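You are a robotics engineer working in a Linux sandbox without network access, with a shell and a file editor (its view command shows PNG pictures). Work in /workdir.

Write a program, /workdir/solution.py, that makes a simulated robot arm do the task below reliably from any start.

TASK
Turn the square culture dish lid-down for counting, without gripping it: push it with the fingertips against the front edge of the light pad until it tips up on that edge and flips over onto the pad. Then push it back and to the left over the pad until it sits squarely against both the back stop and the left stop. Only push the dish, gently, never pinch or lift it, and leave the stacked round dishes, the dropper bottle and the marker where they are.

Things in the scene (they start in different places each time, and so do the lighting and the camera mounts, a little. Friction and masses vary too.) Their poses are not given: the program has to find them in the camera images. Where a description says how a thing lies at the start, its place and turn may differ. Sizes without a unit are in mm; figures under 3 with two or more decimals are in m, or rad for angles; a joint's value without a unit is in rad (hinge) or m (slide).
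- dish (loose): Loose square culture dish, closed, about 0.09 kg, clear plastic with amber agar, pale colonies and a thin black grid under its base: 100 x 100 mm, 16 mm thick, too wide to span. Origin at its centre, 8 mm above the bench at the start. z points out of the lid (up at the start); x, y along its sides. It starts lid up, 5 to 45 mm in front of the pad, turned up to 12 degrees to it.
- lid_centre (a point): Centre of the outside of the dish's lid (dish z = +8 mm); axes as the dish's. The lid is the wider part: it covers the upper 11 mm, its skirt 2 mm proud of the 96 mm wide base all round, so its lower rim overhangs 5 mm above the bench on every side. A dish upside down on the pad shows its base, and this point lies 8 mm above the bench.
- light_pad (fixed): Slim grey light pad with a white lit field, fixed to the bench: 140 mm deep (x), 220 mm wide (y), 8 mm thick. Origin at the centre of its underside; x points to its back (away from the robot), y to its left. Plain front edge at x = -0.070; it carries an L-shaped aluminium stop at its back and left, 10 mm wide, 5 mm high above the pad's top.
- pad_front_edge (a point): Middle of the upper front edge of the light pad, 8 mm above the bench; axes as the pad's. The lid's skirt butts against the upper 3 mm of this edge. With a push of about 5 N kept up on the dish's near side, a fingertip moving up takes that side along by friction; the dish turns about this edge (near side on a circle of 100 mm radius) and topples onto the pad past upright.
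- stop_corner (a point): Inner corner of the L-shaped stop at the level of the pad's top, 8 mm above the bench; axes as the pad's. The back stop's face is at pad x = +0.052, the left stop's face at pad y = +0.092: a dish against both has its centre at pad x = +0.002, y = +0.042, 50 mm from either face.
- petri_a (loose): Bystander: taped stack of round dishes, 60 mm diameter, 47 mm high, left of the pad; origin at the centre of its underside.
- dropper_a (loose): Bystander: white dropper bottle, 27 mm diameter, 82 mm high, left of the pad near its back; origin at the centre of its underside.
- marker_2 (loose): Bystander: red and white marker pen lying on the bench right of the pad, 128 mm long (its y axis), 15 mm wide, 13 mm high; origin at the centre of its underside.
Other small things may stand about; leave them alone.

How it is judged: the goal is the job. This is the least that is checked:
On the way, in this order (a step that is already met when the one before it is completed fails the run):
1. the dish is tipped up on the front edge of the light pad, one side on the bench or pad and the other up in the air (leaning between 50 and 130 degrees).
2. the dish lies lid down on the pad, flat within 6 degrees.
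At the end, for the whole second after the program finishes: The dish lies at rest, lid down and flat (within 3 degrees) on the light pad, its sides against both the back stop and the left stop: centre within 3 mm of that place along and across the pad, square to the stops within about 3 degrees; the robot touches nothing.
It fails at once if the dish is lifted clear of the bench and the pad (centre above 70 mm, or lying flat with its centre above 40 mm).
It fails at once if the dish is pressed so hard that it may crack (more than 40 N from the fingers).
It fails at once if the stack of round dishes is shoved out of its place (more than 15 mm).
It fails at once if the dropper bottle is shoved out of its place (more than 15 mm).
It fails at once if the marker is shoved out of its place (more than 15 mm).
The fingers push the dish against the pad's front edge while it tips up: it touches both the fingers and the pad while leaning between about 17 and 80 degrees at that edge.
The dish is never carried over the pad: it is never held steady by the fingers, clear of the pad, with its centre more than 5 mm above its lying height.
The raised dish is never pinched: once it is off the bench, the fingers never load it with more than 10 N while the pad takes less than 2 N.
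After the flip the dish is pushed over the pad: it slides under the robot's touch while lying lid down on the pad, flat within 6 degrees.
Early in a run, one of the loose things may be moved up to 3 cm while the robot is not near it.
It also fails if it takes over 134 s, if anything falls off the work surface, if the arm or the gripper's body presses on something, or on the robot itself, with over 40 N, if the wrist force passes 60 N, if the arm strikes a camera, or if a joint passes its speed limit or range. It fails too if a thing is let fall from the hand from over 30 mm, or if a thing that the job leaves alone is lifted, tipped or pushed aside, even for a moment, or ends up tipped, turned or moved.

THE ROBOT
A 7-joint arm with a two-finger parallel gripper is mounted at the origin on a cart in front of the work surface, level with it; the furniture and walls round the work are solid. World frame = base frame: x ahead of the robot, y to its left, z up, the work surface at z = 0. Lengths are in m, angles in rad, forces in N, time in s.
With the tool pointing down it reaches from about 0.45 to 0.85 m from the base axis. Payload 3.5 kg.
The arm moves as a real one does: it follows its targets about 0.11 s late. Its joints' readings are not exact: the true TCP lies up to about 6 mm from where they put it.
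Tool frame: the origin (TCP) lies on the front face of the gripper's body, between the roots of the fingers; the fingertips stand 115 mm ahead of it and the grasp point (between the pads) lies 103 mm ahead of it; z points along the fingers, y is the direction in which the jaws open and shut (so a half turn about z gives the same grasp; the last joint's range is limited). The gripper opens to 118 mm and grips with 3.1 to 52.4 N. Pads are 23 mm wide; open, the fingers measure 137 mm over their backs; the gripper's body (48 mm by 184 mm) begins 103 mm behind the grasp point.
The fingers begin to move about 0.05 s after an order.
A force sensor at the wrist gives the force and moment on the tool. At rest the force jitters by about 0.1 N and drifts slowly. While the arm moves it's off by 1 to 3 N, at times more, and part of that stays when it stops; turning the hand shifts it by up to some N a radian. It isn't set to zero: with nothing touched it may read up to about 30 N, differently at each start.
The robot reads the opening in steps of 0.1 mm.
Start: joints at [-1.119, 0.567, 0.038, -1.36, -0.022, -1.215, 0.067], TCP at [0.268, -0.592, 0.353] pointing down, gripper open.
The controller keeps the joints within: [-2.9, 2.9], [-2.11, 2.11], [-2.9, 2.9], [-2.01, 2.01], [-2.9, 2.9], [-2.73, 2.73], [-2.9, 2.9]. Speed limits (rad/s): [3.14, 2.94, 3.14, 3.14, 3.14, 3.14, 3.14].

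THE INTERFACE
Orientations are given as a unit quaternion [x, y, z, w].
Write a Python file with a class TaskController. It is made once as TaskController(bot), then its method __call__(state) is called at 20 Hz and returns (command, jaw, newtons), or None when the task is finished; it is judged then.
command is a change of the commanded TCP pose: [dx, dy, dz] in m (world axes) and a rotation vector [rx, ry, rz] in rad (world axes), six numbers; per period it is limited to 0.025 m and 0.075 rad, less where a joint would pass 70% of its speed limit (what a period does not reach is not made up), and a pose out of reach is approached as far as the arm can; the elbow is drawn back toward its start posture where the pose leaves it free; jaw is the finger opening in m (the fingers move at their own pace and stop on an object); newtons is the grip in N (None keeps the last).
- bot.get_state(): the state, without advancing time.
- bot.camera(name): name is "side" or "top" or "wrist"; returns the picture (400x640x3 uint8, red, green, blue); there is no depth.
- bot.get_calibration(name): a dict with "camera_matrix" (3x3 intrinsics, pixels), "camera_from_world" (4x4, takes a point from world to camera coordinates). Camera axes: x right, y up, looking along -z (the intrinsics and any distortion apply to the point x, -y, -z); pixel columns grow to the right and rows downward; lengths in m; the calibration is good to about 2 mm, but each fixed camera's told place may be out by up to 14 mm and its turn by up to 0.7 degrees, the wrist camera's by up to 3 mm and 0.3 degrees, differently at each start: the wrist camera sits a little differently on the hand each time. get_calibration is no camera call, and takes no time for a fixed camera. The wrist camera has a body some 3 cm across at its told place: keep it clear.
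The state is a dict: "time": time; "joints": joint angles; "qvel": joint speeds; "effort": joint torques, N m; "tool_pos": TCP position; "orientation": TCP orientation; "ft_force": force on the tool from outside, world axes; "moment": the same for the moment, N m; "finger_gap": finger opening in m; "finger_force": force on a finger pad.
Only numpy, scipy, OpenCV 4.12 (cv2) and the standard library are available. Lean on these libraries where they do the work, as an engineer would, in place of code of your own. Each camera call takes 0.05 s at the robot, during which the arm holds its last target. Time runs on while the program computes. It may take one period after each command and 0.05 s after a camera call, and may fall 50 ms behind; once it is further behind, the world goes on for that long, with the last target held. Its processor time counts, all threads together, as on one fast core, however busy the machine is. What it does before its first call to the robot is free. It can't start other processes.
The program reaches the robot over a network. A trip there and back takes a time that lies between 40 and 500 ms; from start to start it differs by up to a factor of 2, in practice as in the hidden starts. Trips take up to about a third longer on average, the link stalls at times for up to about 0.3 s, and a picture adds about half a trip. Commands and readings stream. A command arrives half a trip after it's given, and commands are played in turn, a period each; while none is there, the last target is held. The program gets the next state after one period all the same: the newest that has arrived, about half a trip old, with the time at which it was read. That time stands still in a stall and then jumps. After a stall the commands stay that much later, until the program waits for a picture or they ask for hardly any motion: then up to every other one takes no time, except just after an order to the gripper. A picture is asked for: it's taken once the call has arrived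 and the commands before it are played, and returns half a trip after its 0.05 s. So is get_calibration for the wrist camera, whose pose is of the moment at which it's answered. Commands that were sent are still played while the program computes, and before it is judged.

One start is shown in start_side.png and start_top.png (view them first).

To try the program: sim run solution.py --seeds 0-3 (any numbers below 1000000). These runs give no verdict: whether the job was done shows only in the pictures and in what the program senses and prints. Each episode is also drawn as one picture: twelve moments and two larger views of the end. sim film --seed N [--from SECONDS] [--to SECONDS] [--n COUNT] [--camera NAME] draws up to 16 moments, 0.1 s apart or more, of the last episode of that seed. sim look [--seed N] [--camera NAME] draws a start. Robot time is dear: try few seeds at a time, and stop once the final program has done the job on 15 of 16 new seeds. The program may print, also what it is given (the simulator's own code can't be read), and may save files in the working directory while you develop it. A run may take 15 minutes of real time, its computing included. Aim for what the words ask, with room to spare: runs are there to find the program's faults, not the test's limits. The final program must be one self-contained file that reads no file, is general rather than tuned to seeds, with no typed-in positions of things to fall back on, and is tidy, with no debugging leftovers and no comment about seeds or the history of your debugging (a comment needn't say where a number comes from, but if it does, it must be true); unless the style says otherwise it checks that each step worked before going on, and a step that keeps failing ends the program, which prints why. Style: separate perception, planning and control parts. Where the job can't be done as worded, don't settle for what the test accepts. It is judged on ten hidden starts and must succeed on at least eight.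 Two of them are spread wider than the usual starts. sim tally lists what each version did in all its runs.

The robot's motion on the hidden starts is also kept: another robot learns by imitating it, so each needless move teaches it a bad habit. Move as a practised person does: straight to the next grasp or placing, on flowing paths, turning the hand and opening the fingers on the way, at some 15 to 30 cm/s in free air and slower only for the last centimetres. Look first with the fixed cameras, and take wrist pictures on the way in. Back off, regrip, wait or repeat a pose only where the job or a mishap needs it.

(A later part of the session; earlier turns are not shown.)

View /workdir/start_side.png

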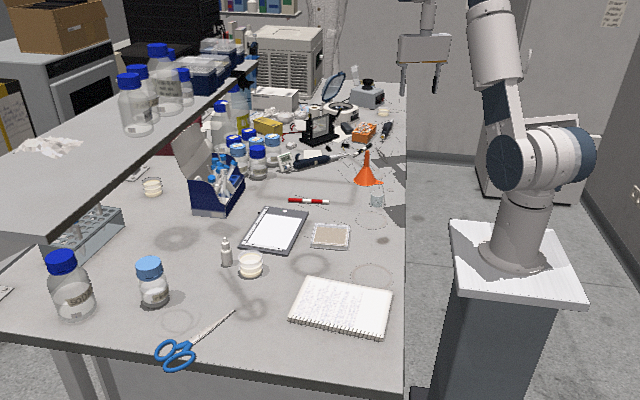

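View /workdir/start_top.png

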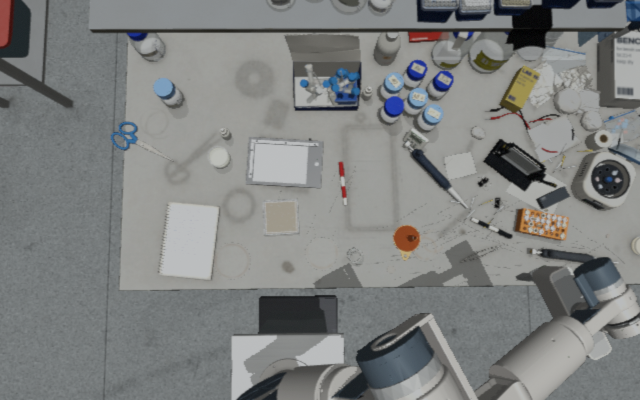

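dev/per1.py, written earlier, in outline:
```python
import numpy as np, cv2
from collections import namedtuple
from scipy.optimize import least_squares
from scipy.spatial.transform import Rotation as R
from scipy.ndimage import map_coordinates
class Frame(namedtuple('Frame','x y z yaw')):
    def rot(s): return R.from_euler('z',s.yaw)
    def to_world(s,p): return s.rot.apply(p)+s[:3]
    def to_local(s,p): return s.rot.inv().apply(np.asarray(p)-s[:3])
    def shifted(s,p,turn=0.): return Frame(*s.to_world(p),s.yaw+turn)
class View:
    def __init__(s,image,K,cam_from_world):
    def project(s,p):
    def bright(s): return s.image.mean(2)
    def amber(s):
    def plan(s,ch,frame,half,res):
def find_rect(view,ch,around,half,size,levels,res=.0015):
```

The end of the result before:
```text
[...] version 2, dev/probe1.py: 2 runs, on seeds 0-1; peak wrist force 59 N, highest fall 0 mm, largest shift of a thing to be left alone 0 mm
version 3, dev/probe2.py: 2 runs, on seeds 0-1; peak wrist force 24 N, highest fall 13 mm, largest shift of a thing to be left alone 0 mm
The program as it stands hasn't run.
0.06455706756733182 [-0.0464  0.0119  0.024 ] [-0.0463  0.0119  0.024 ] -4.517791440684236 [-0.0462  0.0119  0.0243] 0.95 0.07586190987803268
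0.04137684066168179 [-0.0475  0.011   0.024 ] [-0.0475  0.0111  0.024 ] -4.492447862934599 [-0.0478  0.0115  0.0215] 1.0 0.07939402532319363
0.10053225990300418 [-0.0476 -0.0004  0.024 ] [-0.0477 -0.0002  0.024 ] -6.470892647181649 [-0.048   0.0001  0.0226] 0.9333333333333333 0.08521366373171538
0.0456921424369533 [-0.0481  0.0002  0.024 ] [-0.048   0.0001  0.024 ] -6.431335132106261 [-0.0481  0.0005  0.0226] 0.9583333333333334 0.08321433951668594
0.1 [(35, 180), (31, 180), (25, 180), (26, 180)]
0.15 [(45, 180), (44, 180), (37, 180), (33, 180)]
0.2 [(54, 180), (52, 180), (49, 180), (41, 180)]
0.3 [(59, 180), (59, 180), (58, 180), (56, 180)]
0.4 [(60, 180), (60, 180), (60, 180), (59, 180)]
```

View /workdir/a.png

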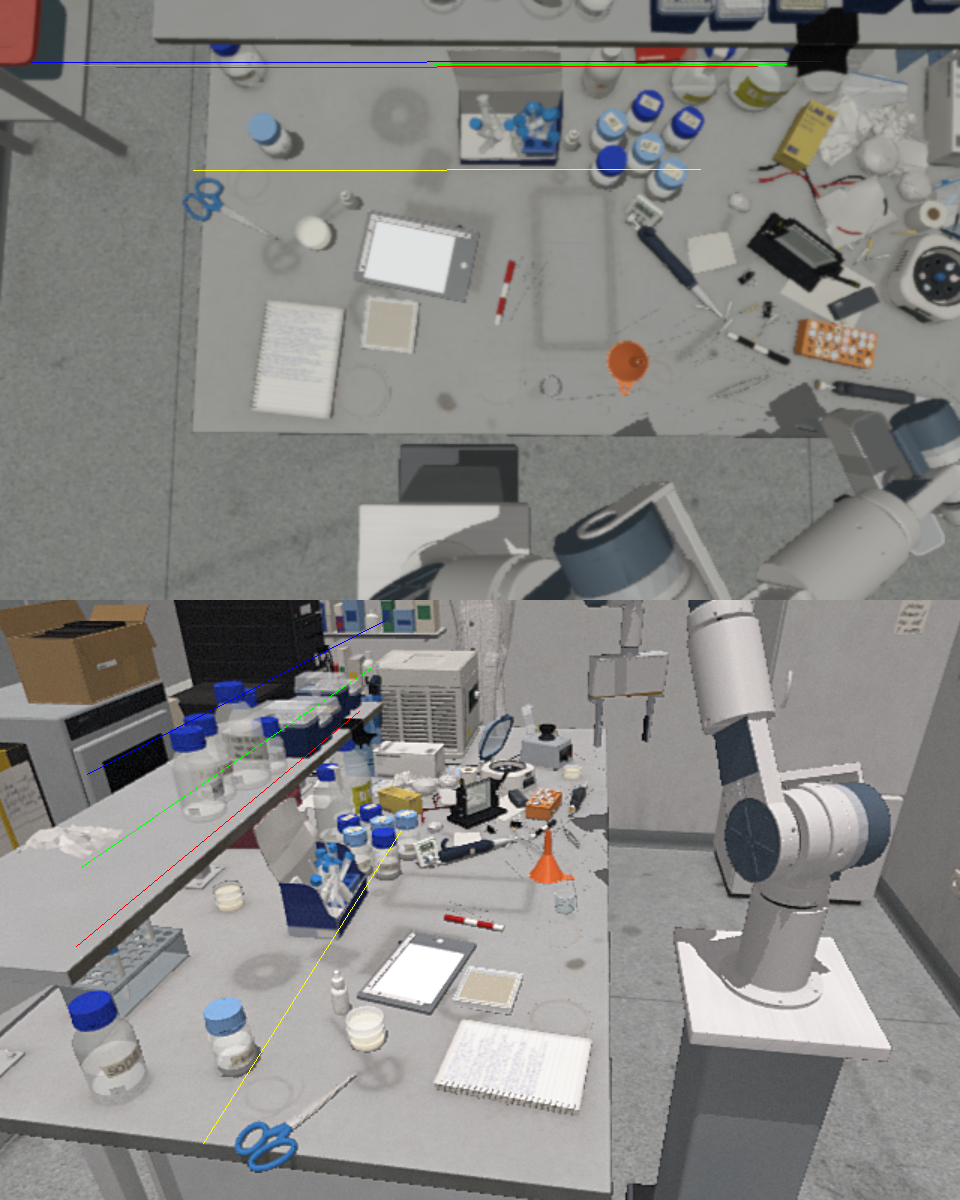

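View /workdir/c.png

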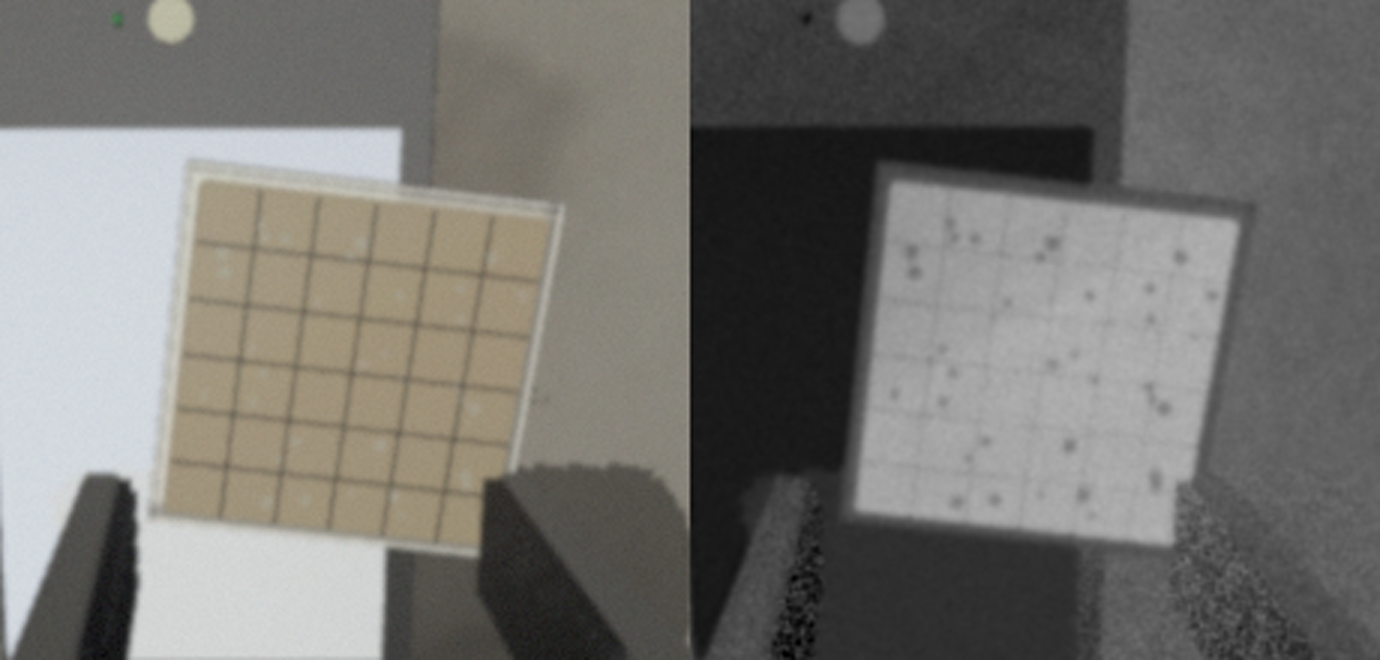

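```bash
cd /workdir; cat > dev/probe3.py <<'E'
import numpy as np, cv2, pickle, os
class TaskController:
    def __init__(s, bot):
        s.bot=bot; s.n=0; s.ims=[]; s.cal=bot.get_calibration('top')
    def __call__(s, st):
        if s.n%10==0: s.ims.append((s.bot.camera('top'),s.bot.get_state()['time']))
        s.n+=1
        if st['time']<12: return np.zeros(6),.118,None
        pickle.dump((s.cal,s.ims),open('/workdir/data/p3_%d.pkl'%(abs(s.cal['camera_from_world'][2,3])*1e5),'wb'))
        print(int(abs(s.cal['camera_from_world'][2,3])*1e5))
        for (a,t0),(b,t1) in zip(s.ims,s.ims[1:]):
            d=cv2.GaussianBlur(a.astype(np.float32)-b,(0,0),1); m=np.abs(d).max(2)>12
            if m.sum()>15: print('change',t0,t1,m.sum(),np.median(np.argwhere(m),0))
E
time sim run dev/probe3.py --seeds 4-11
```

```text
seed 4: ran (13.8 s, 0.19 s of it while the program computed)
  peaks (forces smoothed over 0.04 s; joint_speed as a share of its limit): {'wrist_N': 0.02, 'joint_speed': 0.0}
  printed:
    128751
seed 5: ran (14.04 s)
  peaks (forces smoothed over 0.04 s; joint_speed as a share of its limit): {'wrist_N': 0.02, 'joint_speed': 0.0}
  printed:
    131827
seed 6: ran (13.59 s)
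  peaks (forces smoothed over 0.04 s; joint_speed as a share of its limit): {'wrist_N': 0.02, 'joint_speed': 0.0}
  printed:
    133159
seed 7: ran (13.74 s)
  peaks (forces smoothed over 0.04 s; joint_speed as a share of its limit): {'wrist_N': 0.02, 'joint_speed': 0.0}
  printed:
    129854
seed 8: ran (13.67 s, 0.14 s of it while the program computed)
  peaks (forces smoothed over 0.04 s; joint_speed as a share of its limit): {'wrist_N': 0.02, 'joint_speed': 0.0}
  printed:
    131469
seed 9: ran (13.78 s, 0.1 s of it while the program computed)
  peaks (forces smoothed over 0.04 s; joint_speed as a share of its limit): {'wrist_N': 0.02, 'joint_speed': 0.0}
  printed:
    131891
seed 10: ran (14.23 s, 0.17 s of it while the program computed)
  peaks (forces smoothed over 0.04 s; joint_speed as a share of its limit): {'wrist_N': 0.02, 'joint_speed': 0.0}
  printed:
    133154
seed 11: ran (14.01 s, 0.07 s of it while the program computed)
  peaks (forces smoothed over 0.04 s; joint_speed as a share of its limit): {'wrist_N': 0.02, 'joint_speed': 0.0}
  printed:
    129138
seed 4 drawn, picture: /workdir/pics/film_16_4.png
seed 5 drawn, picture: /workdir/pics/film_16_5.png
seed 6 drawn, picture: /workdir/pics/film_16_6.png
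seed 7 drawn, picture: /workdir/pics/film_16_7.png
seed 8 drawn, picture: /workdir/pics/film_16_8.png
seed 9 drawn, picture: /workdir/pics/film_16_9.png
seed 10 drawn, picture: /workdir/pics/film_16_10.png
seed 11 drawn, picture: /workdir/pics/film_16_11.png
8 run

real	2m24.985s
user	0m0.068s
sys	0m0.133s
```

```bash
cd /workdir; cat > dev/v8.py <<'E'
import pickle,sys,glob
sys.path.insert(0,'dev')
from per1 import *
np.set_printoptions(precision=3,suppress=True,linewidth=200)
T=[]
for fn in sorted(glob.glob('data/p3_*')):
    cal,ims=pickle.load(open(fn,'rb'))
    for im,t in (ims[0],ims[-1]):
        v=View(im,cal['camera_matrix'],cal['camera_from_world'])
        e,f=find_rect(v,v.bright(),Frame(.65,0,.008,0),(.25,.35),FIELD_SIZE,range(120,250,10)); pad=f.shifted(-FIELD_CENTRE)
        ch=v.amber(); e2,d=find_rect(v,ch,pad.shifted([-.14,0,AGAR_Z]),(.13,.15),AGAR_SIZE,np.median(ch)+np.arange(.01,.1,.01))
        print(fn,round(t,2),round(e,2),np.array(pad),round(e2,2),pad.to_local(d[:3]),round(np.degrees(d.yaw-pad.yaw)))
    T.append(cv2.resize(ims[0][0][90:290,160:420,::-1],None,fx=1.5,fy=1.5))
cv2.imwrite('a.png',np.vstack([np.hstack(T[:4]),np.hstack(T[4:])]))
E
python3 dev/v8.py
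```

View /workdir/a.png

```text
data/p3_128751.pkl 0.42 0.1 [ 0.654 -0.021  0.    -0.177] 0.08 [-0.146  0.001  0.008] -8
data/p3_128751.pkl 12.05 0.1 [ 0.654 -0.021  0.    -0.177] 0.08 [-0.146  0.001  0.008] -8
data/p3_129138.pkl 0.34 0.06 [ 0.614 -0.03   0.    -0.183] 0.08 [-0.161  0.023  0.008] -9
data/p3_129138.pkl 12.37 0.07 [ 0.614 -0.03   0.    -0.182] 0.08 [-0.161  0.023  0.008] -9
data/p3_129854.pkl 0.41 0.08 [ 0.591 -0.083  0.    -0.101] 0.07 [-0.157  0.021  0.008] 6
data/p3_129854.pkl 11.79 0.08 [ 0.591 -0.083  0.    -0.101] 0.07 [-0.157  0.021  0.008] 7
data/p3_131469.pkl 0.32 0.09 [0.659 0.03  0.    0.111] 0.38 [-0.139  0.001  0.008] -2
data/p3_131469.pkl 12.04 0.09 [0.659 0.03  0.    0.111] 0.38 [-0.139  0.001  0.008] -2
data/p3_131827.pkl 0.42 0.14 [ 0.586 -0.022  0.    -0.1  ] 0.13 [-0.163  0.     0.008] -10
data/p3_131827.pkl 12.28 0.14 [ 0.586 -0.022  0.    -0.096] 0.14 [-0.163  0.001  0.008] -10
data/p3_131891.pkl 0.51 0.1 [ 0.603 -0.157  0.     0.101] 0.08 [-0.144  0.021  0.008] 10
data/p3_131891.pkl 11.75 0.1 [ 0.603 -0.157  0.     0.1  ] 0.08 [-0.144  0.021  0.008] 10
data/p3_133154.pkl 0.47 0.08 [ 0.621  0.049  0.    -0.146] 0.07 [-0.15  -0.008  0.008] 8
data/p3_133154.pkl 12.41 0.08 [ 0.621  0.049  0.    -0.146] 0.07 [-0.15  -0.008  0.008] 8
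data/p3_133159.pkl 0.32 0.11 [ 0.567 -0.054  0.    -0.048] 0.07 [-0.136  0.01   0.008] -4
data/p3_133159.pkl 11.97 0.11 [ 0.567 -0.054  0.    -0.048] 0.07 [-0.136  0.01   0.008] -4
```

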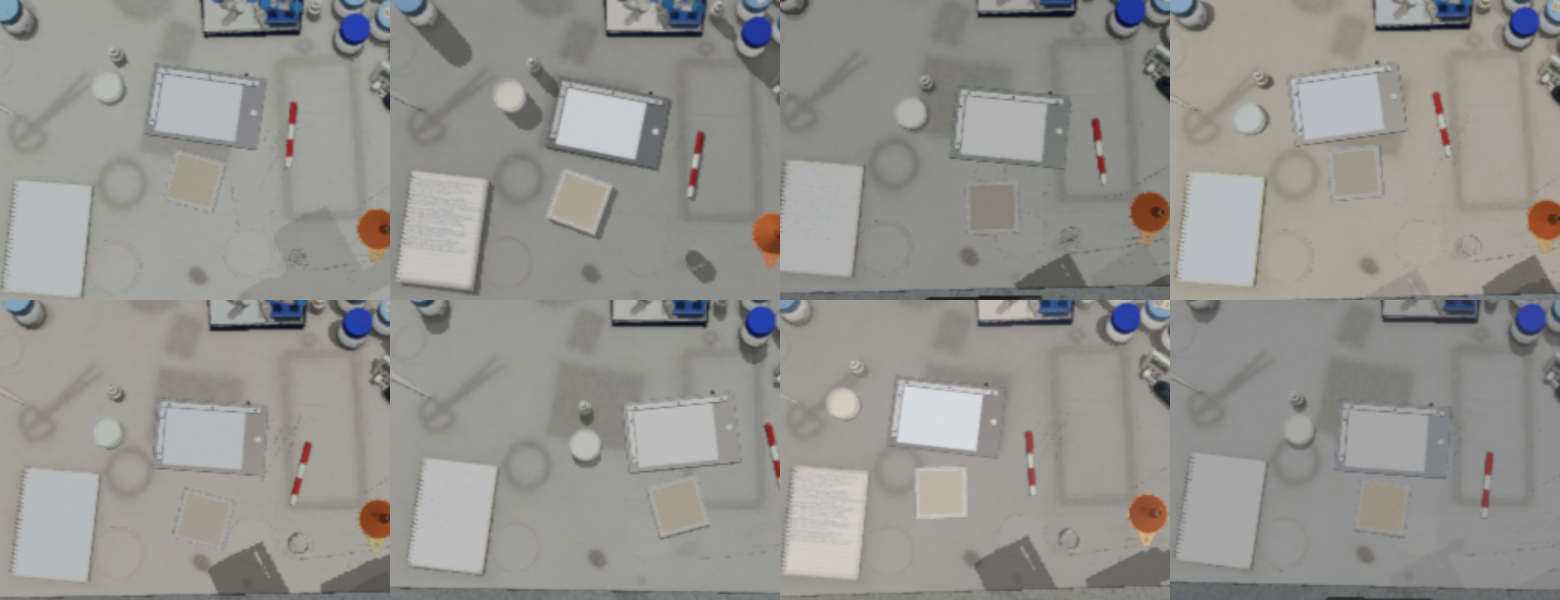

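```bash
cd /workdir; cat > solution.py <<'E'
"""Flip a square culture dish over the light pad's edge and push it into the corner stop.

All pushing is done with the back of one fingertip, the jaws' axis along the push and the grip
at its weakest. The finger then gives way at about 6 N, like a constant-force spring, so the
push stays gentle whatever the network's delay, and the opening tells where the dish is.

Parts: perception (pictures -> poses), planning (poses -> timed paths), control (paths ->
commands, with a check after every step). Units are m, rad, N and s.
"""
from collections import namedtuple

import cv2
import numpy as np
from scipy.ndimage import map_coordinates, median_filter, uniform_filter1d
from scipy.optimize import least_squares
from scipy.spatial.transform import Rotation

# ---------------------------------------------------------------------------- geometry

PERIOD = 0.05

# The pad and its stops, in the pad's frame.
PAD_TOP, PAD_FRONT = 0.008, -0.070
STOP_TOP, BACK_STOP, LEFT_STOP = 0.013, 0.052, 0.092

DISH_SIDE, DISH_THICKNESS = 0.100, 0.016
HALF = DISH_SIDE / 2
SEAT = np.array([BACK_STOP - HALF, LEFT_STOP - HALF])

# The hand and the arm.
OPEN_GAP, PUSH_GAP, WEAKEST_GRIP = 0.118, 0.036, 3.1
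FINGER_LENGTH, FINGER_THICKNESS = 0.115, 0.0095
WRIST_TO_TIP = 0.34
WRIST_NEAREST = 0.495       # nearer to the base axis than this, the elbow has to swing out
HAND_DOWN = Rotation.from_matrix([[0, -1, 0], [-1, 0, 0], [0, 0, -1]])    # jaws' axis along x


class StepFailed(Exception):
    """A step did not have the effect it should have had."""


class Frame(namedtuple("Frame", "x y z yaw")):
    """A level frame in the world."""

    @property
    def rotation(self):
        return Rotation.from_euler("z", self.yaw)

    def to_world(self, points):
        return self.rotation.apply(points) + self[:3]

    def to_local(self, points):
        return self.rotation.inv().apply(np.asarray(points) - self[:3])

    def shifted(self, offset, turn=0.0):
        return Frame(*self.to_world(offset), self.yaw + turn)


Dish = namedtuple("Dish", "x y yaw lid_down")       # in the pad's frame


# ---------------------------------------------------------------------------- perception

Outline = namedtuple("Outline", "points normals")   # the picture falls along each normal


def make_outline(*edges, spacing=0.003):
    """Sample edges given as (outward normal, distance along it, from, to, height)."""
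    points, normals = [], []
    for (nx, ny), distance, start, end, height in edges:
        for along in np.arange(start + spacing, end - spacing / 2, spacing):
            points.append([nx * distance, along, height] if nx else [along, ny * distance, height])
            normals.append([nx, ny, 0.0])
    return Outline(np.array(points), np.array(normals))


def square_outline(side, height):
    sides = (1, 0), (-1, 0), (0, 1), (0, -1)
    return make_outline(*[(n, side / 2, -side / 2, side / 2, height) for n in sides])


# The four sides of the lit field and the outer sides of the stop, all light inside.
PAD_OUTLINE = make_outline(
    ((-1, 0), 0.0620, -0.067, 0.091, PAD_TOP),
    ((0, -1), 0.0670, -0.062, 0.051, PAD_TOP),
    ((1, 0), 0.0510, -0.067, 0.091, PAD_TOP),
    ((0, 1), 0.0910, -0.062, 0.051, PAD_TOP),
    ((1, 0), 0.0620, -0.098, 0.102, STOP_TOP),
    ((0, 1), 0.1020, -0.052, 0.062, STOP_TOP))

# The agar as it shows through the lid, and through the base when the dish lies on the pad.
AGAR_LID_UP = square_outline(0.088, 0.008)
AGAR_LID_DOWN = square_outline(0.092, 0.023)


class View:
    """A picture and the projection that made it."""

    def __init__(self, image, camera_matrix, camera_from_world):
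        self.projection = camera_matrix @ np.diag([1.0, -1, -1]) @ camera_from_world[:3]
        image = image.astype(np.float32)
        self.brightness = image.mean(axis=2)
        red, _, blue = cv2.split(cv2.GaussianBlur(image, (0, 0), 0.7))
        self.amber = (red - blue) / (red + blue + 30)

    def project(self, points):
        pixels = points @ self.projection[:, :3].T + self.projection[:, 3]
        return pixels[..., :2] / pixels[..., 2:]

    def plan(self, channel, frame, half_size, cell):
        """The channel redrawn on a frame's plane, and the homography from there to the picture."""
        corner = frame.to_world([-half_size[0], -half_size[1], 0])
        grid = np.vstack([np.c_[frame.rotation.as_matrix()[:, :2] * cell, corner], [0, 0, 1]])
        homography = self.projection @ grid
        size = tuple(int(round(2 * half / cell)) + 1 for half in half_size)
        plan = cv2.warpPerspective(channel, homography, size, borderMode=cv2.BORDER_REPLICATE,
                                   flags=cv2.INTER_LINEAR | cv2.WARP_INVERSE_MAP)
        return plan, homography


def search_outline(view, channel, outline, around, shift, turn, faint, cell=0.002):
    """Best match of an outline within a shift (x, y) and a turn of a frame, and its score (0-1).

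    Slopes well over `faint` per cell all count the same, so light and shadow hardly matter.
    """
    radius = np.linalg.norm(outline.points[:, :2], axis=1).max() + 0.01
    margin, steps = int(radius / cell), np.round(np.array(shift) / cell).astype(int)
    level = around.shifted([0, 0, outline.points[:, 2].min()])
    plan, homography = view.plan(channel, level, (steps + margin) * cell, cell)
    slope = np.dstack(np.gradient(cv2.GaussianBlur(plan, (0, 0), 0.8))[::-1])
    fall = -slope / np.sqrt((slope ** 2).sum(axis=2, keepdims=True) + faint ** 2)

    best_score, best = -np.inf, None
    for yaw in np.linspace(-turn, turn, 2 * int(np.ceil(turn * radius / 0.003)) + 1):
        pixels = view.project(around.shifted([0, 0, 0], yaw).to_world(outline.points))
        cells = cv2.perspectiveTransform(pixels[None], np.linalg.inv(homography))[0] - steps
        column, row = np.clip(np.round(cells).astype(int), 0, 2 * margin).T
        template = np.zeros((2 * margin + 1, 2 * margin + 1, 2), np.float32)
        np.add.at(template, (row, column), Rotation.from_euler("z", yaw).apply(outline.normals)[:, :2])
        _, score, _, at = cv2.minMaxLoc(cv2.matchTemplate(fall, template, cv2.TM_CCORR))
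        if score > best_score:
            best_score, best = score, around.shifted([*(at - steps) * cell, 0], yaw)
    return best, best_score / len(outline.points)


def find_edges(view, channel, points, normals, reach):
    """Offset along each normal at which the channel falls fastest; NaN where there is no edge."""
    offsets = np.arange(-reach, reach + 1e-6, 0.00025)
    pixels = view.project(points[:, None] + offsets[:, None] * normals[:, None])
    profiles = map_coordinates(channel, [pixels[..., 1], pixels[..., 0]], order=1, cval=np.nan)
    fall = np.nan_to_num(-np.gradient(cv2.GaussianBlur(profiles, (13, 1), 2), axis=1))
    peak, at = fall.max(axis=1), offsets[fall.argmax(axis=1)]
    weight = np.clip(fall - peak[:, None] / 2, 0, None) * (np.abs(offsets - at[:, None]) < 0.002)
    clear = (peak > 0.2 * np.percentile(peak, 75)) & (np.abs(at) < reach - 0.0005)
    return np.where(clear, weight @ offsets / (weight.sum(axis=1) + 1e-12), np.nan)


def fit_outline(view, channel, outline, frame, fit_height=False):
    """Refine a frame until the outline lies on the picture's edges; also the share that does."""
    free = [0, 1, 2, 3] if fit_height else [0, 1, 3]
    for reach in 0.005, 0.003:
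        points, normals = frame.to_world(outline.points), frame.rotation.apply(outline.normals)
        offsets = find_edges(view, channel, points, normals, reach)
        found = np.isfinite(offsets)
        if found.sum() < 20:
            return frame, 0.0
        edge = (points + offsets[:, None] * normals)[found]
        seen = view.project(edge)
        along = view.project(edge + 0.001 * np.cross([0, 0, 1], normals[found])) - seen
        across = along[:, ::-1] * [1, -1] / np.linalg.norm(along, axis=1, keepdims=True)

        def moved(step, start=frame):
            values = np.array(start)
            values[free] += step
            return Frame(*values)

        def pixel_errors(step):
            return ((view.project(moved(step).to_world(outline.points[found])) - seen) * across).sum(axis=1)

        fit = least_squares(pixel_errors, np.zeros(len(free)), loss="cauchy", f_scale=0.5, x_scale=0.01)
        frame = moved(fit.x)
    return frame, np.sum(np.abs(fit.fun) < 1.5) / len(outline.points)


def find_pad_roughly(view):
    """The pad's frame from the top camera, searched for over the bench within the arm's reach."""
    reach = Frame(0.65, 0.0, 0.0, 0.0)
    pad, score = search_outline(view, view.brightness, PAD_OUTLINE, reach, (0.2, 0.35), 0.5, 2.0, 0.003)
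    if score < 0.35:
        raise StepFailed("the top camera does not show the light pad")
    return pad


def find_pad(view, guess):
    """The pad's frame from a wrist picture; its height follows from its size in the picture."""
    pad, _ = search_outline(view, view.brightness, PAD_OUTLINE, guess, (0.045, 0.045), 0.04, 3.0)
    pad, share = fit_outline(view, view.brightness, PAD_OUTLINE, pad, fit_height=True)
    if share < 0.35 or abs(pad.z) > 0.015:
        raise StepFailed("the wrist camera does not show the light pad")
    return pad


def shows_grid(view, dish):
    """Whether the dark grid under the base faces the camera."""
    plan, _ = view.plan(view.brightness, dish, (0.036, 0.036), 0.0005)
    for axis in 0, 1:
        profile = np.median(plan, axis=axis)
        dark = profile < 0.95 * median_filter(profile, 21)
        if np.count_nonzero(np.diff(dark.astype(int)) == 1) < 3:
            return False
    return True


def find_dish(view, pad):
    """The dish, on the pad or in front of it, from a wrist picture."""
    around = pad.shifted([-0.09, 0, 0])
    for outline, lid_down in (AGAR_LID_DOWN, True), (AGAR_LID_UP, False):
        dish, _ = search_outline(view, view.amber, outline, around, (0.13, 0.10), np.pi / 4, 0.004)
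        dish, share = fit_outline(view, view.amber, outline, dish)
        if share > 0.4 and shows_grid(view, dish.shifted([0, 0, outline.points[0, 2]])) == lid_down:
            return Dish(*pad.to_local(dish[:3])[:2], dish.yaw - pad.yaw, lid_down)
    raise StepFailed("the wrist camera does not show the dish lying flat")


# ---------------------------------------------------------------------------- planning
# A hand pose is (x, y, z, yaw, lean) in the pad's frame. The point is the pushing edge: the tip
# of the far finger's back with the jaws at PUSH_GAP. Lean tilts the wrist ahead along the push.

TRAVEL_SPEED, NEAR_SPEED, PUSH_SPEED, SEAT_SPEED = 0.28, 0.20, 0.05, 0.03
ACCELERATION = 0.6
POSE_METRIC = np.array([1, 1, 1, 0.2, 0.3])

GIVE = 0.008                # how far the finger is made to give way in a push
RUN_UP = 0.012              # room left between the finger and the dish on the way down
FLIP_HEIGHT = 0.0105        # middle of the lid's skirt
SLIDE_HEIGHT = 0.0135       # middle of the skirt once the dish lies on the pad
FLIP_LANE = -0.040, 0.030   # pad y from which the dish lands on the pad, clear of the left stop
TOP_LEAN = 0.62             # keeps the jaws' axis near enough to the upright dish to give way
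RELEASE = np.radians(103.5)     # the dish balances on its lid's edge at about 100 degrees


def pushing_edge(gap):
    """The pushing edge in the tool's frame."""
    return np.array([0, -gap / 2 - FINGER_THICKNESS, FINGER_LENGTH])


def tool_pose(pad, pose):
    """TCP position and rotation in the world for a hand pose."""
    rotation = Rotation.from_euler("ZY", [pad.yaw + pose[3], pose[4]]) * HAND_DOWN
    return pad.to_world(pose[:3]) - rotation.apply(pushing_edge(PUSH_GAP)), rotation


def hand_pose(pad, position, rotation):
    """The inverse of tool_pose."""
    yaw, lean, _ = (rotation * HAND_DOWN.inv()).as_euler("ZYX")
    return np.r_[pad.to_local(position + rotation.apply(pushing_edge(PUSH_GAP))), yaw - pad.yaw, lean]


def advanced(pose, distance):
    """A hand pose moved along the jaws' axis, the way in which the finger gives."""
    return pose + np.r_[Rotation.from_euler("ZY", pose[3:]).apply([distance, 0, 0]), 0, 0]


def pushing_pose(pad, x, y, z, yaw=0.0, most_lean=0.36):
    """A hand pose that leans just enough to keep the wrist within the arm's easy reach."""
    for lean in np.arange(0.1, most_lean, 0.005):
        position, rotation = tool_pose(pad, [x, y, z, yaw, lean])
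        wrist = position + rotation.apply([0, 0, FINGER_LENGTH - WRIST_TO_TIP])
        if np.hypot(*wrist[:2]) >= WRIST_NEAREST:
            break
    return np.array([x, y, z, yaw, lean])


def timed(poses, speeds):
    """Fractional indices into densely spaced poses, one a period, from rest to rest."""
    moves = np.diff(poses * POSE_METRIC, axis=0)
    lengths = np.linalg.norm(moves, axis=1) + 1e-9
    bend = np.linalg.norm(np.diff(moves / lengths[:, None], axis=0), axis=1) / lengths[1:]
    limit = np.r_[0, np.minimum(speeds[1:-1] ** 2, ACCELERATION / (bend + 1e-9)), 0]
    gain = 2 * ACCELERATION * np.r_[0, np.cumsum(lengths)]
    speed = np.sqrt(np.maximum(0, np.minimum(np.minimum.accumulate(limit - gain) + gain,
                                             np.minimum.accumulate((limit + gain)[::-1])[::-1] - gain)))
    times = np.r_[0, np.cumsum(2 * lengths / (speed[1:] + speed[:-1] + 1e-9))]
    index = np.interp(np.arange(0, times[-1] + 2 * PERIOD, PERIOD), times, np.arange(len(poses)))
    return uniform_filter1d(index, 3, mode="nearest")


def sample(values, index):
    return np.column_stack([np.interp(index, np.arange(len(values)), v) for v in values.T])


def path(start, *legs):
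    """Hand poses, one a period, along legs of (end pose, speed, rounding of the corner there)."""
    corners = [start] + [end for end, _, _ in legs]
    poses, speeds = [start], [0.0]

    def toward(corner, other, distance):
        length = np.linalg.norm((other - corner) * POSE_METRIC) + 1e-9
        return corner + (other - corner) * min(distance / length, 0.45)

    share = np.linspace(0, 1, 41)[1:, None]
    for i, (corner, speed, rounding) in enumerate(legs):
        last = i == len(legs) - 1
        entry = corner if last else toward(corner, corners[i], rounding)
        poses += list(poses[-1] + share * (entry - poses[-1]))
        speeds += [speed] * len(share)
        if not last:
            leave = toward(corner, corners[i + 2], rounding)
            poses += list((1 - share) ** 2 * entry + 2 * share * (1 - share) * corner + share ** 2 * leave)
            speeds += list(speed + share[:, 0] * (legs[i + 1][1] - speed))
    poses = np.array(poses)
    return sample(poses, timed(poses, np.array(speeds)))


def overview_pose():
    """Above the dish's starting place, with the pad and the dish both in the wrist picture."""
    return np.array([-0.13, 0.01, 0.13, 0.0, 0.12])


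def pad_view_pose(y):
    """Above the pad's front, higher than an upright dish."""
    return np.array([-0.075, y, 0.125, 0.0, 0.12])


def approach_legs(pad, dish, height, offset=0.0):
    """Down in front of the dish's near side, then on until the finger touches that side."""
    turn = Rotation.from_euler("z", dish.yaw)

    def facing(clearance, z):
        x, y, _ = turn.apply([-HALF - clearance, offset, 0]) + [dish.x, dish.y, 0]
        return pushing_pose(pad, x, y, z, dish.yaw, most_lean=0.5)

    return [(facing(RUN_UP + 0.004, height + 0.035), NEAR_SPEED, 0.04),
            (facing(RUN_UP, height), 0.10, 0.006),
            (facing(0.0, height), PUSH_SPEED, 0.004)]


def plan_press(pad, start, dish):
    """Push the dish square against the pad's front edge, and along it into the flip's lane."""
    y = dish.y + HALF * np.sin(dish.yaw)        # it squares up about its leading corner
    flush = pushing_pose(pad, PAD_FRONT - DISH_SIDE, y, FLIP_HEIGHT)
    pressed = advanced(flush, GIVE)
    legs = approach_legs(pad, dish, FLIP_HEIGHT) + [(flush, PUSH_SPEED, 0.003), (pressed, SEAT_SPEED, 0.002)]
    aside = np.clip(y, *FLIP_LANE) - y
    if abs(aside) > 0.003:
        legs.append((pressed + [0, aside, 0, 0, 0], SEAT_SPEED, 0))
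    return path(start, *legs)


def flip_pose(tilt, y, first_lean):
    """The hand pose that holds the dish at a tilt; past RELEASE it leaves the dish."""
    # The dish turns on the pad's edge until it is upright, then on its lid's edge.
    pivot = PAD_TOP if tilt < np.pi / 2 else DISH_THICKNESS
    arm = Rotation.from_euler("y", tilt).apply([-DISH_SIDE, 0, FLIP_HEIGHT - pivot])
    contact = arm + [PAD_FRONT + pivot - PAD_TOP, y, PAD_TOP]
    share = np.clip((tilt - first_lean) / (RELEASE - first_lean), 0, 1)
    lean = first_lean + (TOP_LEAN - first_lean) * np.sin(share * np.pi / 2) ** 2
    return advanced(np.r_[contact, 0, lean], min(GIVE, 0.04 * (RELEASE - tilt)))


def plan_flip(start):
    """Carry the dish's near side round the pad's edge until the dish topples."""
    tilts = np.linspace(0, RELEASE + np.radians(7), 112)
    poses = np.array([flip_pose(tilt, start[1], start[4]) for tilt in tilts])
    speeds = np.interp(np.degrees(tilts), [0, 15, 60, 85], [0.04, 0.09, 0.11, 0.045])
    return sample(poses, timed(poses, speeds))


def plan_seat(pad, start, dish):
    """Push the dish to the back stop, then take it along that stop by friction to the left one."""
    offset = -0.005             # behind the middle as it slides left, which keeps it flush
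    height = SLIDE_HEIGHT if dish.x > PAD_FRONT else FLIP_HEIGHT - 0.002
    flush = pushing_pose(pad, BACK_STOP - DISH_SIDE, min(dish.y, SEAT[1]) + offset, SLIDE_HEIGHT)
    pressed = advanced(flush, GIVE - 0.002)
    legs = approach_legs(pad, dish, height, offset) + [(flush, PUSH_SPEED, 0.003), (pressed, SEAT_SPEED, 0.002)]
    if dish.y > SEAT[1] + 0.002:        # it rides on the left stop: take it off first
        legs.append((pressed + [0, -0.008, 0, 0, 0], SEAT_SPEED, 0.001))
    seated = pressed.copy()
    seated[1] = SEAT[1] + offset + 0.006        # the finger slips on over the seated dish
    return path(start, *legs, (seated, 0.04, 0))


def plan_withdrawal(start, end):
    """Take the finger off the dish along the jaws' axis, then rise to a pose."""
    clear = advanced(start, -GIVE - 0.010)
    above = np.r_[clear[:2], clear[2] + 0.03, clear[3:]]
    return path(start, (clear, PUSH_SPEED, 0.005), (above, NEAR_SPEED, 0.03), (end, NEAR_SPEED, 0))


def is_seated(dish):
    return dish.lid_down and np.all(np.abs(dish[:2] - SEAT) < 0.002) and abs(dish.yaw) < np.radians(1.5)


# ---------------------------------------------------------------------------- control

FORCE_LIMIT = 25.0
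ATTEMPTS = 3


class PivotEstimate:
    """Where the pad's edge lies for the finger, from the circle on which the finger touches."""

    def __init__(self, first_lean):
        self.first_tilt = first_lean + 0.1      # before this the finger's back touches, not its tip
        self.rows, self.errors = list(0.05 * np.eye(2)), [0.0, 0.0]     # a weak pull toward the camera's
        self.offset = np.zeros(2)

    def update(self, radial):
        """Take in a point of contact (x, z) relative to the edge; return a smooth offset (x, z)."""
        if radial is not None and self.first_tilt < np.arctan2(radial[1], -radial[0]) < np.radians(85):
            self.rows.append(radial / np.linalg.norm(radial))
            self.errors.append(np.linalg.norm(radial) - DISH_SIDE)
        best = np.linalg.lstsq(np.array(self.rows), self.errors, rcond=None)[0]
        self.offset += np.clip(best - self.offset, -0.0003, 0.0003)
        return self.offset


class TaskController:
    """Runs the job as a generator that yields one TCP target a period."""

    def __init__(self, bot):
        self.bot = bot
        self.state = bot.get_state()
        self.jaw = OPEN_GAP
        self.pad = None
        self.job = self.run()

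    def __call__(self, state):
        self.state = state
        try:
            position, rotation = next(self.job)
        except StopIteration:
            return None
        except StepFailed as failure:
            print(f"Stopped: {failure}.")
            return None
        command = np.r_[position - self.position, (rotation * self.rotation.inv()).as_rotvec()]
        self.position, self.rotation = position, rotation
        return command, self.jaw, WEAKEST_GRIP

    # The job

    def run(self):
        self.look_from_top()
        yield from self.follow(path(self.pose(), (overview_pose(), TRAVEL_SPEED, 0)))
        dish = yield from self.look()
        self.jaw = PUSH_GAP
        dish = yield from self.attempt("flip the dish", self.flip, dish, lambda seen: seen.lid_down)
        dish = yield from self.attempt("seat the dish", self.seat, dish, is_seated)
        print(f"Done: the dish lies lid down at pad x = {dish.x * 1000:.1f} mm, y = {dish.y * 1000:.1f} mm, "
              f"turned {np.degrees(dish.yaw):.1f} degrees.")

    def attempt(self, name, step, dish, worked):
        """Do a step, look at the dish, and do it again from there if it did not work."""
        for _ in range(ATTEMPTS):
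            try:
                yield from step(dish)
                reason = "the picture shows that it did not work"
            except StepFailed as failure:
                reason = str(failure)
                yield from self.follow(plan_withdrawal(self.pose(), overview_pose()), guarded=False)
            dish = yield from self.look()
            if worked(dish):
                return dish
            print(f"Tried to {name}: {reason}.")
        raise StepFailed(f"could not {name} in {ATTEMPTS} attempts; {reason}")

    def flip(self, dish):
        yield from self.follow(plan_press(self.pad, self.pose(), dish))
        yield from self.feel_dish(PAD_FRONT - DISH_SIDE, "the pad's edge")
        start = self.pose()
        pivot = PivotEstimate(start[4])
        lost = 0

        def corrected(pose):
            nonlocal lost
            radial = self.contact()[[0, 2]] - [PAD_FRONT, PAD_TOP]
            touching = self.give() > 0.0003
            lost = 0 if touching or radial[0] > -0.01 else lost + 1
            if lost > 3:
                raise StepFailed("the dish slipped off the finger")
            dx, dz = pivot.update(radial if touching else None)
            return pose + [dx, 0, dz, 0, 0]

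        yield from self.follow(map(corrected, plan_flip(start)))
        yield from self.follow(path(self.pose(), (pad_view_pose(start[1]), NEAR_SPEED, 0)))

    def seat(self, dish):
        if not dish.lid_down:
            raise StepFailed("the dish no longer lies lid down")
        yield from self.follow(plan_seat(self.pad, self.pose(), dish))
        yield from self.feel_dish(BACK_STOP - DISH_SIDE, "the back stop")
        yield from self.follow(plan_withdrawal(self.pose(), pad_view_pose(self.pose()[1])))

    # Moving and feeling

    def pose(self):
        """The hand pose last commanded."""
        return hand_pose(self.pad, self.position, self.rotation)

    def give(self):
        """How far the finger has been pushed in."""
        return (PUSH_GAP - self.state["finger_gap"]) / 2

    def contact(self):
        """Where the pushing edge really is, in the pad's frame."""
        edge = Rotation.from_quat(self.state["orientation"]).apply(pushing_edge(self.state["finger_gap"]))
        return self.pad.to_local(self.state["tool_pos"] + edge)

    def follow(self, poses, guarded=True):
        for pose in poses:
            force = np.linalg.norm(self.state["ft_force"] - self.tare)
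            if guarded and force > FORCE_LIMIT:
                raise StepFailed(f"the hand met a force of {force:.0f} N")
            yield tool_pose(self.pad, pose)

    def feel_dish(self, x, against):
        """Wait for the readings to show the finger giving way with the dish's near side at x."""
        for _ in range(int(2.0 / PERIOD)):
            if self.give() > 0.002 and abs(self.contact()[0] - x) < 0.008:
                return
            yield self.position, self.rotation
        raise StepFailed(f"the finger did not feel the dish against {against}")

    # Looking

    def note_rest(self):
        """Take the resting arm's pose as the commanded one and its force reading as zero."""
        self.state = self.bot.get_state()
        self.position = np.array(self.state["tool_pos"])
        self.rotation = Rotation.from_quat(self.state["orientation"])
        self.tare = np.array(self.state["ft_force"])

    def world_from_tool(self):
        transform = np.eye(4)
        transform[:3, :3], transform[:3, 3] = self.rotation.as_matrix(), self.position
        return transform

    def look_from_top(self):
        top = self.bot.get_calibration("top")
        self.pad = find_pad_roughly(View(self.bot.camera("top"), top["camera_matrix"], top["camera_from_world"]))
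        wrist = self.bot.get_calibration("wrist")
        self.note_rest()
        self.wrist_matrix = wrist["camera_matrix"]
        self.wrist_from_tool = wrist["camera_from_world"] @ self.world_from_tool()

    def look(self):
        """Find the pad and the dish in a wrist picture, once the arm has caught up."""
        for tries_left in reversed(range(ATTEMPTS)):
            for _ in range(3):
                yield self.position, self.rotation
            image = self.bot.camera("wrist")
            self.note_rest()
            view = View(image, self.wrist_matrix, self.wrist_from_tool @ np.linalg.inv(self.world_from_tool()))
            try:
                self.pad = find_pad(view, self.pad)
                return find_dish(view, self.pad)
            except StepFailed:
                if not tries_left:
                    raise
                self.jaw = OPEN_GAP
                yield from self.follow(path(self.pose(), (overview_pose(), NEAR_SPEED, 0)))
E
cat > dev/t1.py <<'E'
import pickle,sys,glob,time
sys.path.insert(0,'.')
import solution as S
from solution import *
np.set_printoptions(precision=4,suppress=True,linewidth=200)
V=lambda im,cal:View(im,cal['camera_matrix'],cal['camera_from_world'])
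so=S.search_outline; fo=S.fit_outline
def so2(*a,**k):
    r=so(*a,**k); print('   s%.2f'%r[1],end=''); return r
def fo2(*a,**k):
    r=fo(*a,**k); print(' f%.2f'%r[1],end=''); return r
S.search_outline=so2;S.fit_outline=fo2
for fn in sorted(glob.glob('data/p3_*')):
    cal,ims=pickle.load(open(fn,'rb')); t=time.process_time(); print(np.array(find_pad_roughly(V(ims[0][0],cal))),time.process_time()-t)
for fn in sorted(glob.glob('data/p[12]_*')):
    pics=pickle.load(open(fn,'rb'))[1]; p0=find_pad_roughly(V(*pics[0][1:3])); print(fn,np.array(p0))
    for p in pics:
        if p[0]!='wrist': continue
        t=time.process_time(); v=V(*p[1:3])
        try:
            pad=find_pad(v,p0); print(np.array(pad),end=''); print(np.array(find_dish(v,pad)),round(time.process_time()-t,2))
        except StepFailed as e: print(e)
E
python3 dev/t1.py
```

```text
   s0.92[ 0.65   -0.024   0.     -0.1818] 1.8868933939999994
   s0.97[ 0.611  -0.03    0.     -0.1818] 1.6889630589999998
   s0.91[ 0.587  -0.084   0.     -0.1136] 0.7337751869999991
   s0.88[0.659  0.027  0.     0.1136] 1.1538524149999994
   s0.92[ 0.584  -0.024   0.     -0.0909] 0.8282689530000003
   s0.92[ 0.602  -0.159   0.      0.1136] 0.7563526670000016
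   s0.97[ 0.62    0.048   0.     -0.1364] 1.9750690249999998
   s0.88[ 0.566  -0.057   0.     -0.0455] 1.1401534380000022
   s0.97data/p1_0.pkl [ 0.629   0.06    0.     -0.2045]
   s0.00 f0.00the wrist camera does not show the light pad
   s0.97 f1.00[ 0.6145  0.0625 -0.0018 -0.1947]   s0.89 f0.50   s0.96 f0.78[-0.1455  0.0207  0.092   0.    ] 1.58
   s0.58 f0.44[ 0.618   0.0623  0.0001 -0.1937]   s0.62 f0.47   s0.80 f0.65[-0.145   0.0208  0.0921  0.    ] 1.22
   s0.26 f0.00the wrist camera does not show the light pad
   s0.08 f0.00the wrist camera does not show the light pad
   s0.90 f0.92[ 0.6149  0.0627  0.0003 -0.194 ]   s0.47 f0.52   s0.48 f0.34the wrist camera does not show the dish lying flat
   s0.91 f0.91[ 0.6148  0.0624  0.0006 -0.1929]   s0.48 f0.53   s0.48 f0.54[ 0.0184  0.0602 -0.0027  0.    ] 0.97
   s0.96data/p1_1.pkl [0.635  0.048  0.     0.1818]
   s0.00 f0.00the wrist camera does not show the light pad
   s0.58 f0.51[ 0.6425  0.038  -0.0027  0.1798]   s0.92 f0.50   s0.97 f0.99[-0.1604  0.0014 -0.0365  0.    ] 1.07
   s0.54 f0.33the wrist camera does not show the light pad
   s0.16 f0.00the wrist camera does not show the light pad
   s0.23 f0.00the wrist camera does not show the light pad
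   s0.93 f0.94[ 0.6431  0.0379 -0.0003  0.176 ]   s0.50 f0.36   s0.80 f0.51[-0.1141  0.     -0.0073  0.    ] 1.06
   s0.93 f0.94[ 0.6427  0.0377 -0.      0.1783]   s0.44 f0.50   s0.47 f0.46[-0.0686  0.0014 -0.0369  0.    ] 1.21
   s0.96data/p2_35.pkl [0.635  0.048  0.     0.1818]
   s0.94 f0.93[ 0.646   0.0348 -0.002   0.1764]   s0.87 f0.58   s0.98 f1.00[-0.1592  0.0035 -0.0357  0.    ] 0.98
   s0.30 f0.00the wrist camera does not show the light pad
   s0.79 f0.75[ 0.6453  0.0386 -0.0014  0.1773]   s0.93 f0.94[-0.0478 -0.0038 -0.1136  1.    ] 0.55
   s0.81 f0.81[ 0.6456  0.0388 -0.0012  0.1775]   s0.98 f0.96[-0.0483 -0.0037 -0.1138  1.    ] 0.53
   s0.97data/p2_65.pkl [ 0.629   0.06    0.     -0.2045]
   s0.89 f0.89[ 0.6166  0.0653 -0.0009 -0.1935]   s0.89 f0.53   s0.96 f0.80[-0.1441  0.0238  0.0922  0.    ] 1.14
   s0.41 f0.24the wrist camera does not show the light pad
   s0.87 f0.87[ 0.6175  0.0651  0.0021 -0.1922]   s0.94 f0.96[-0.0468  0.0117 -0.08    1.    ] 0.59
   s0.86 f0.84[ 0.6162  0.0649 -0.0007 -0.1926]   s0.98 f1.00[-0.0473  0.0117 -0.0795  1.    ] 0.55
```

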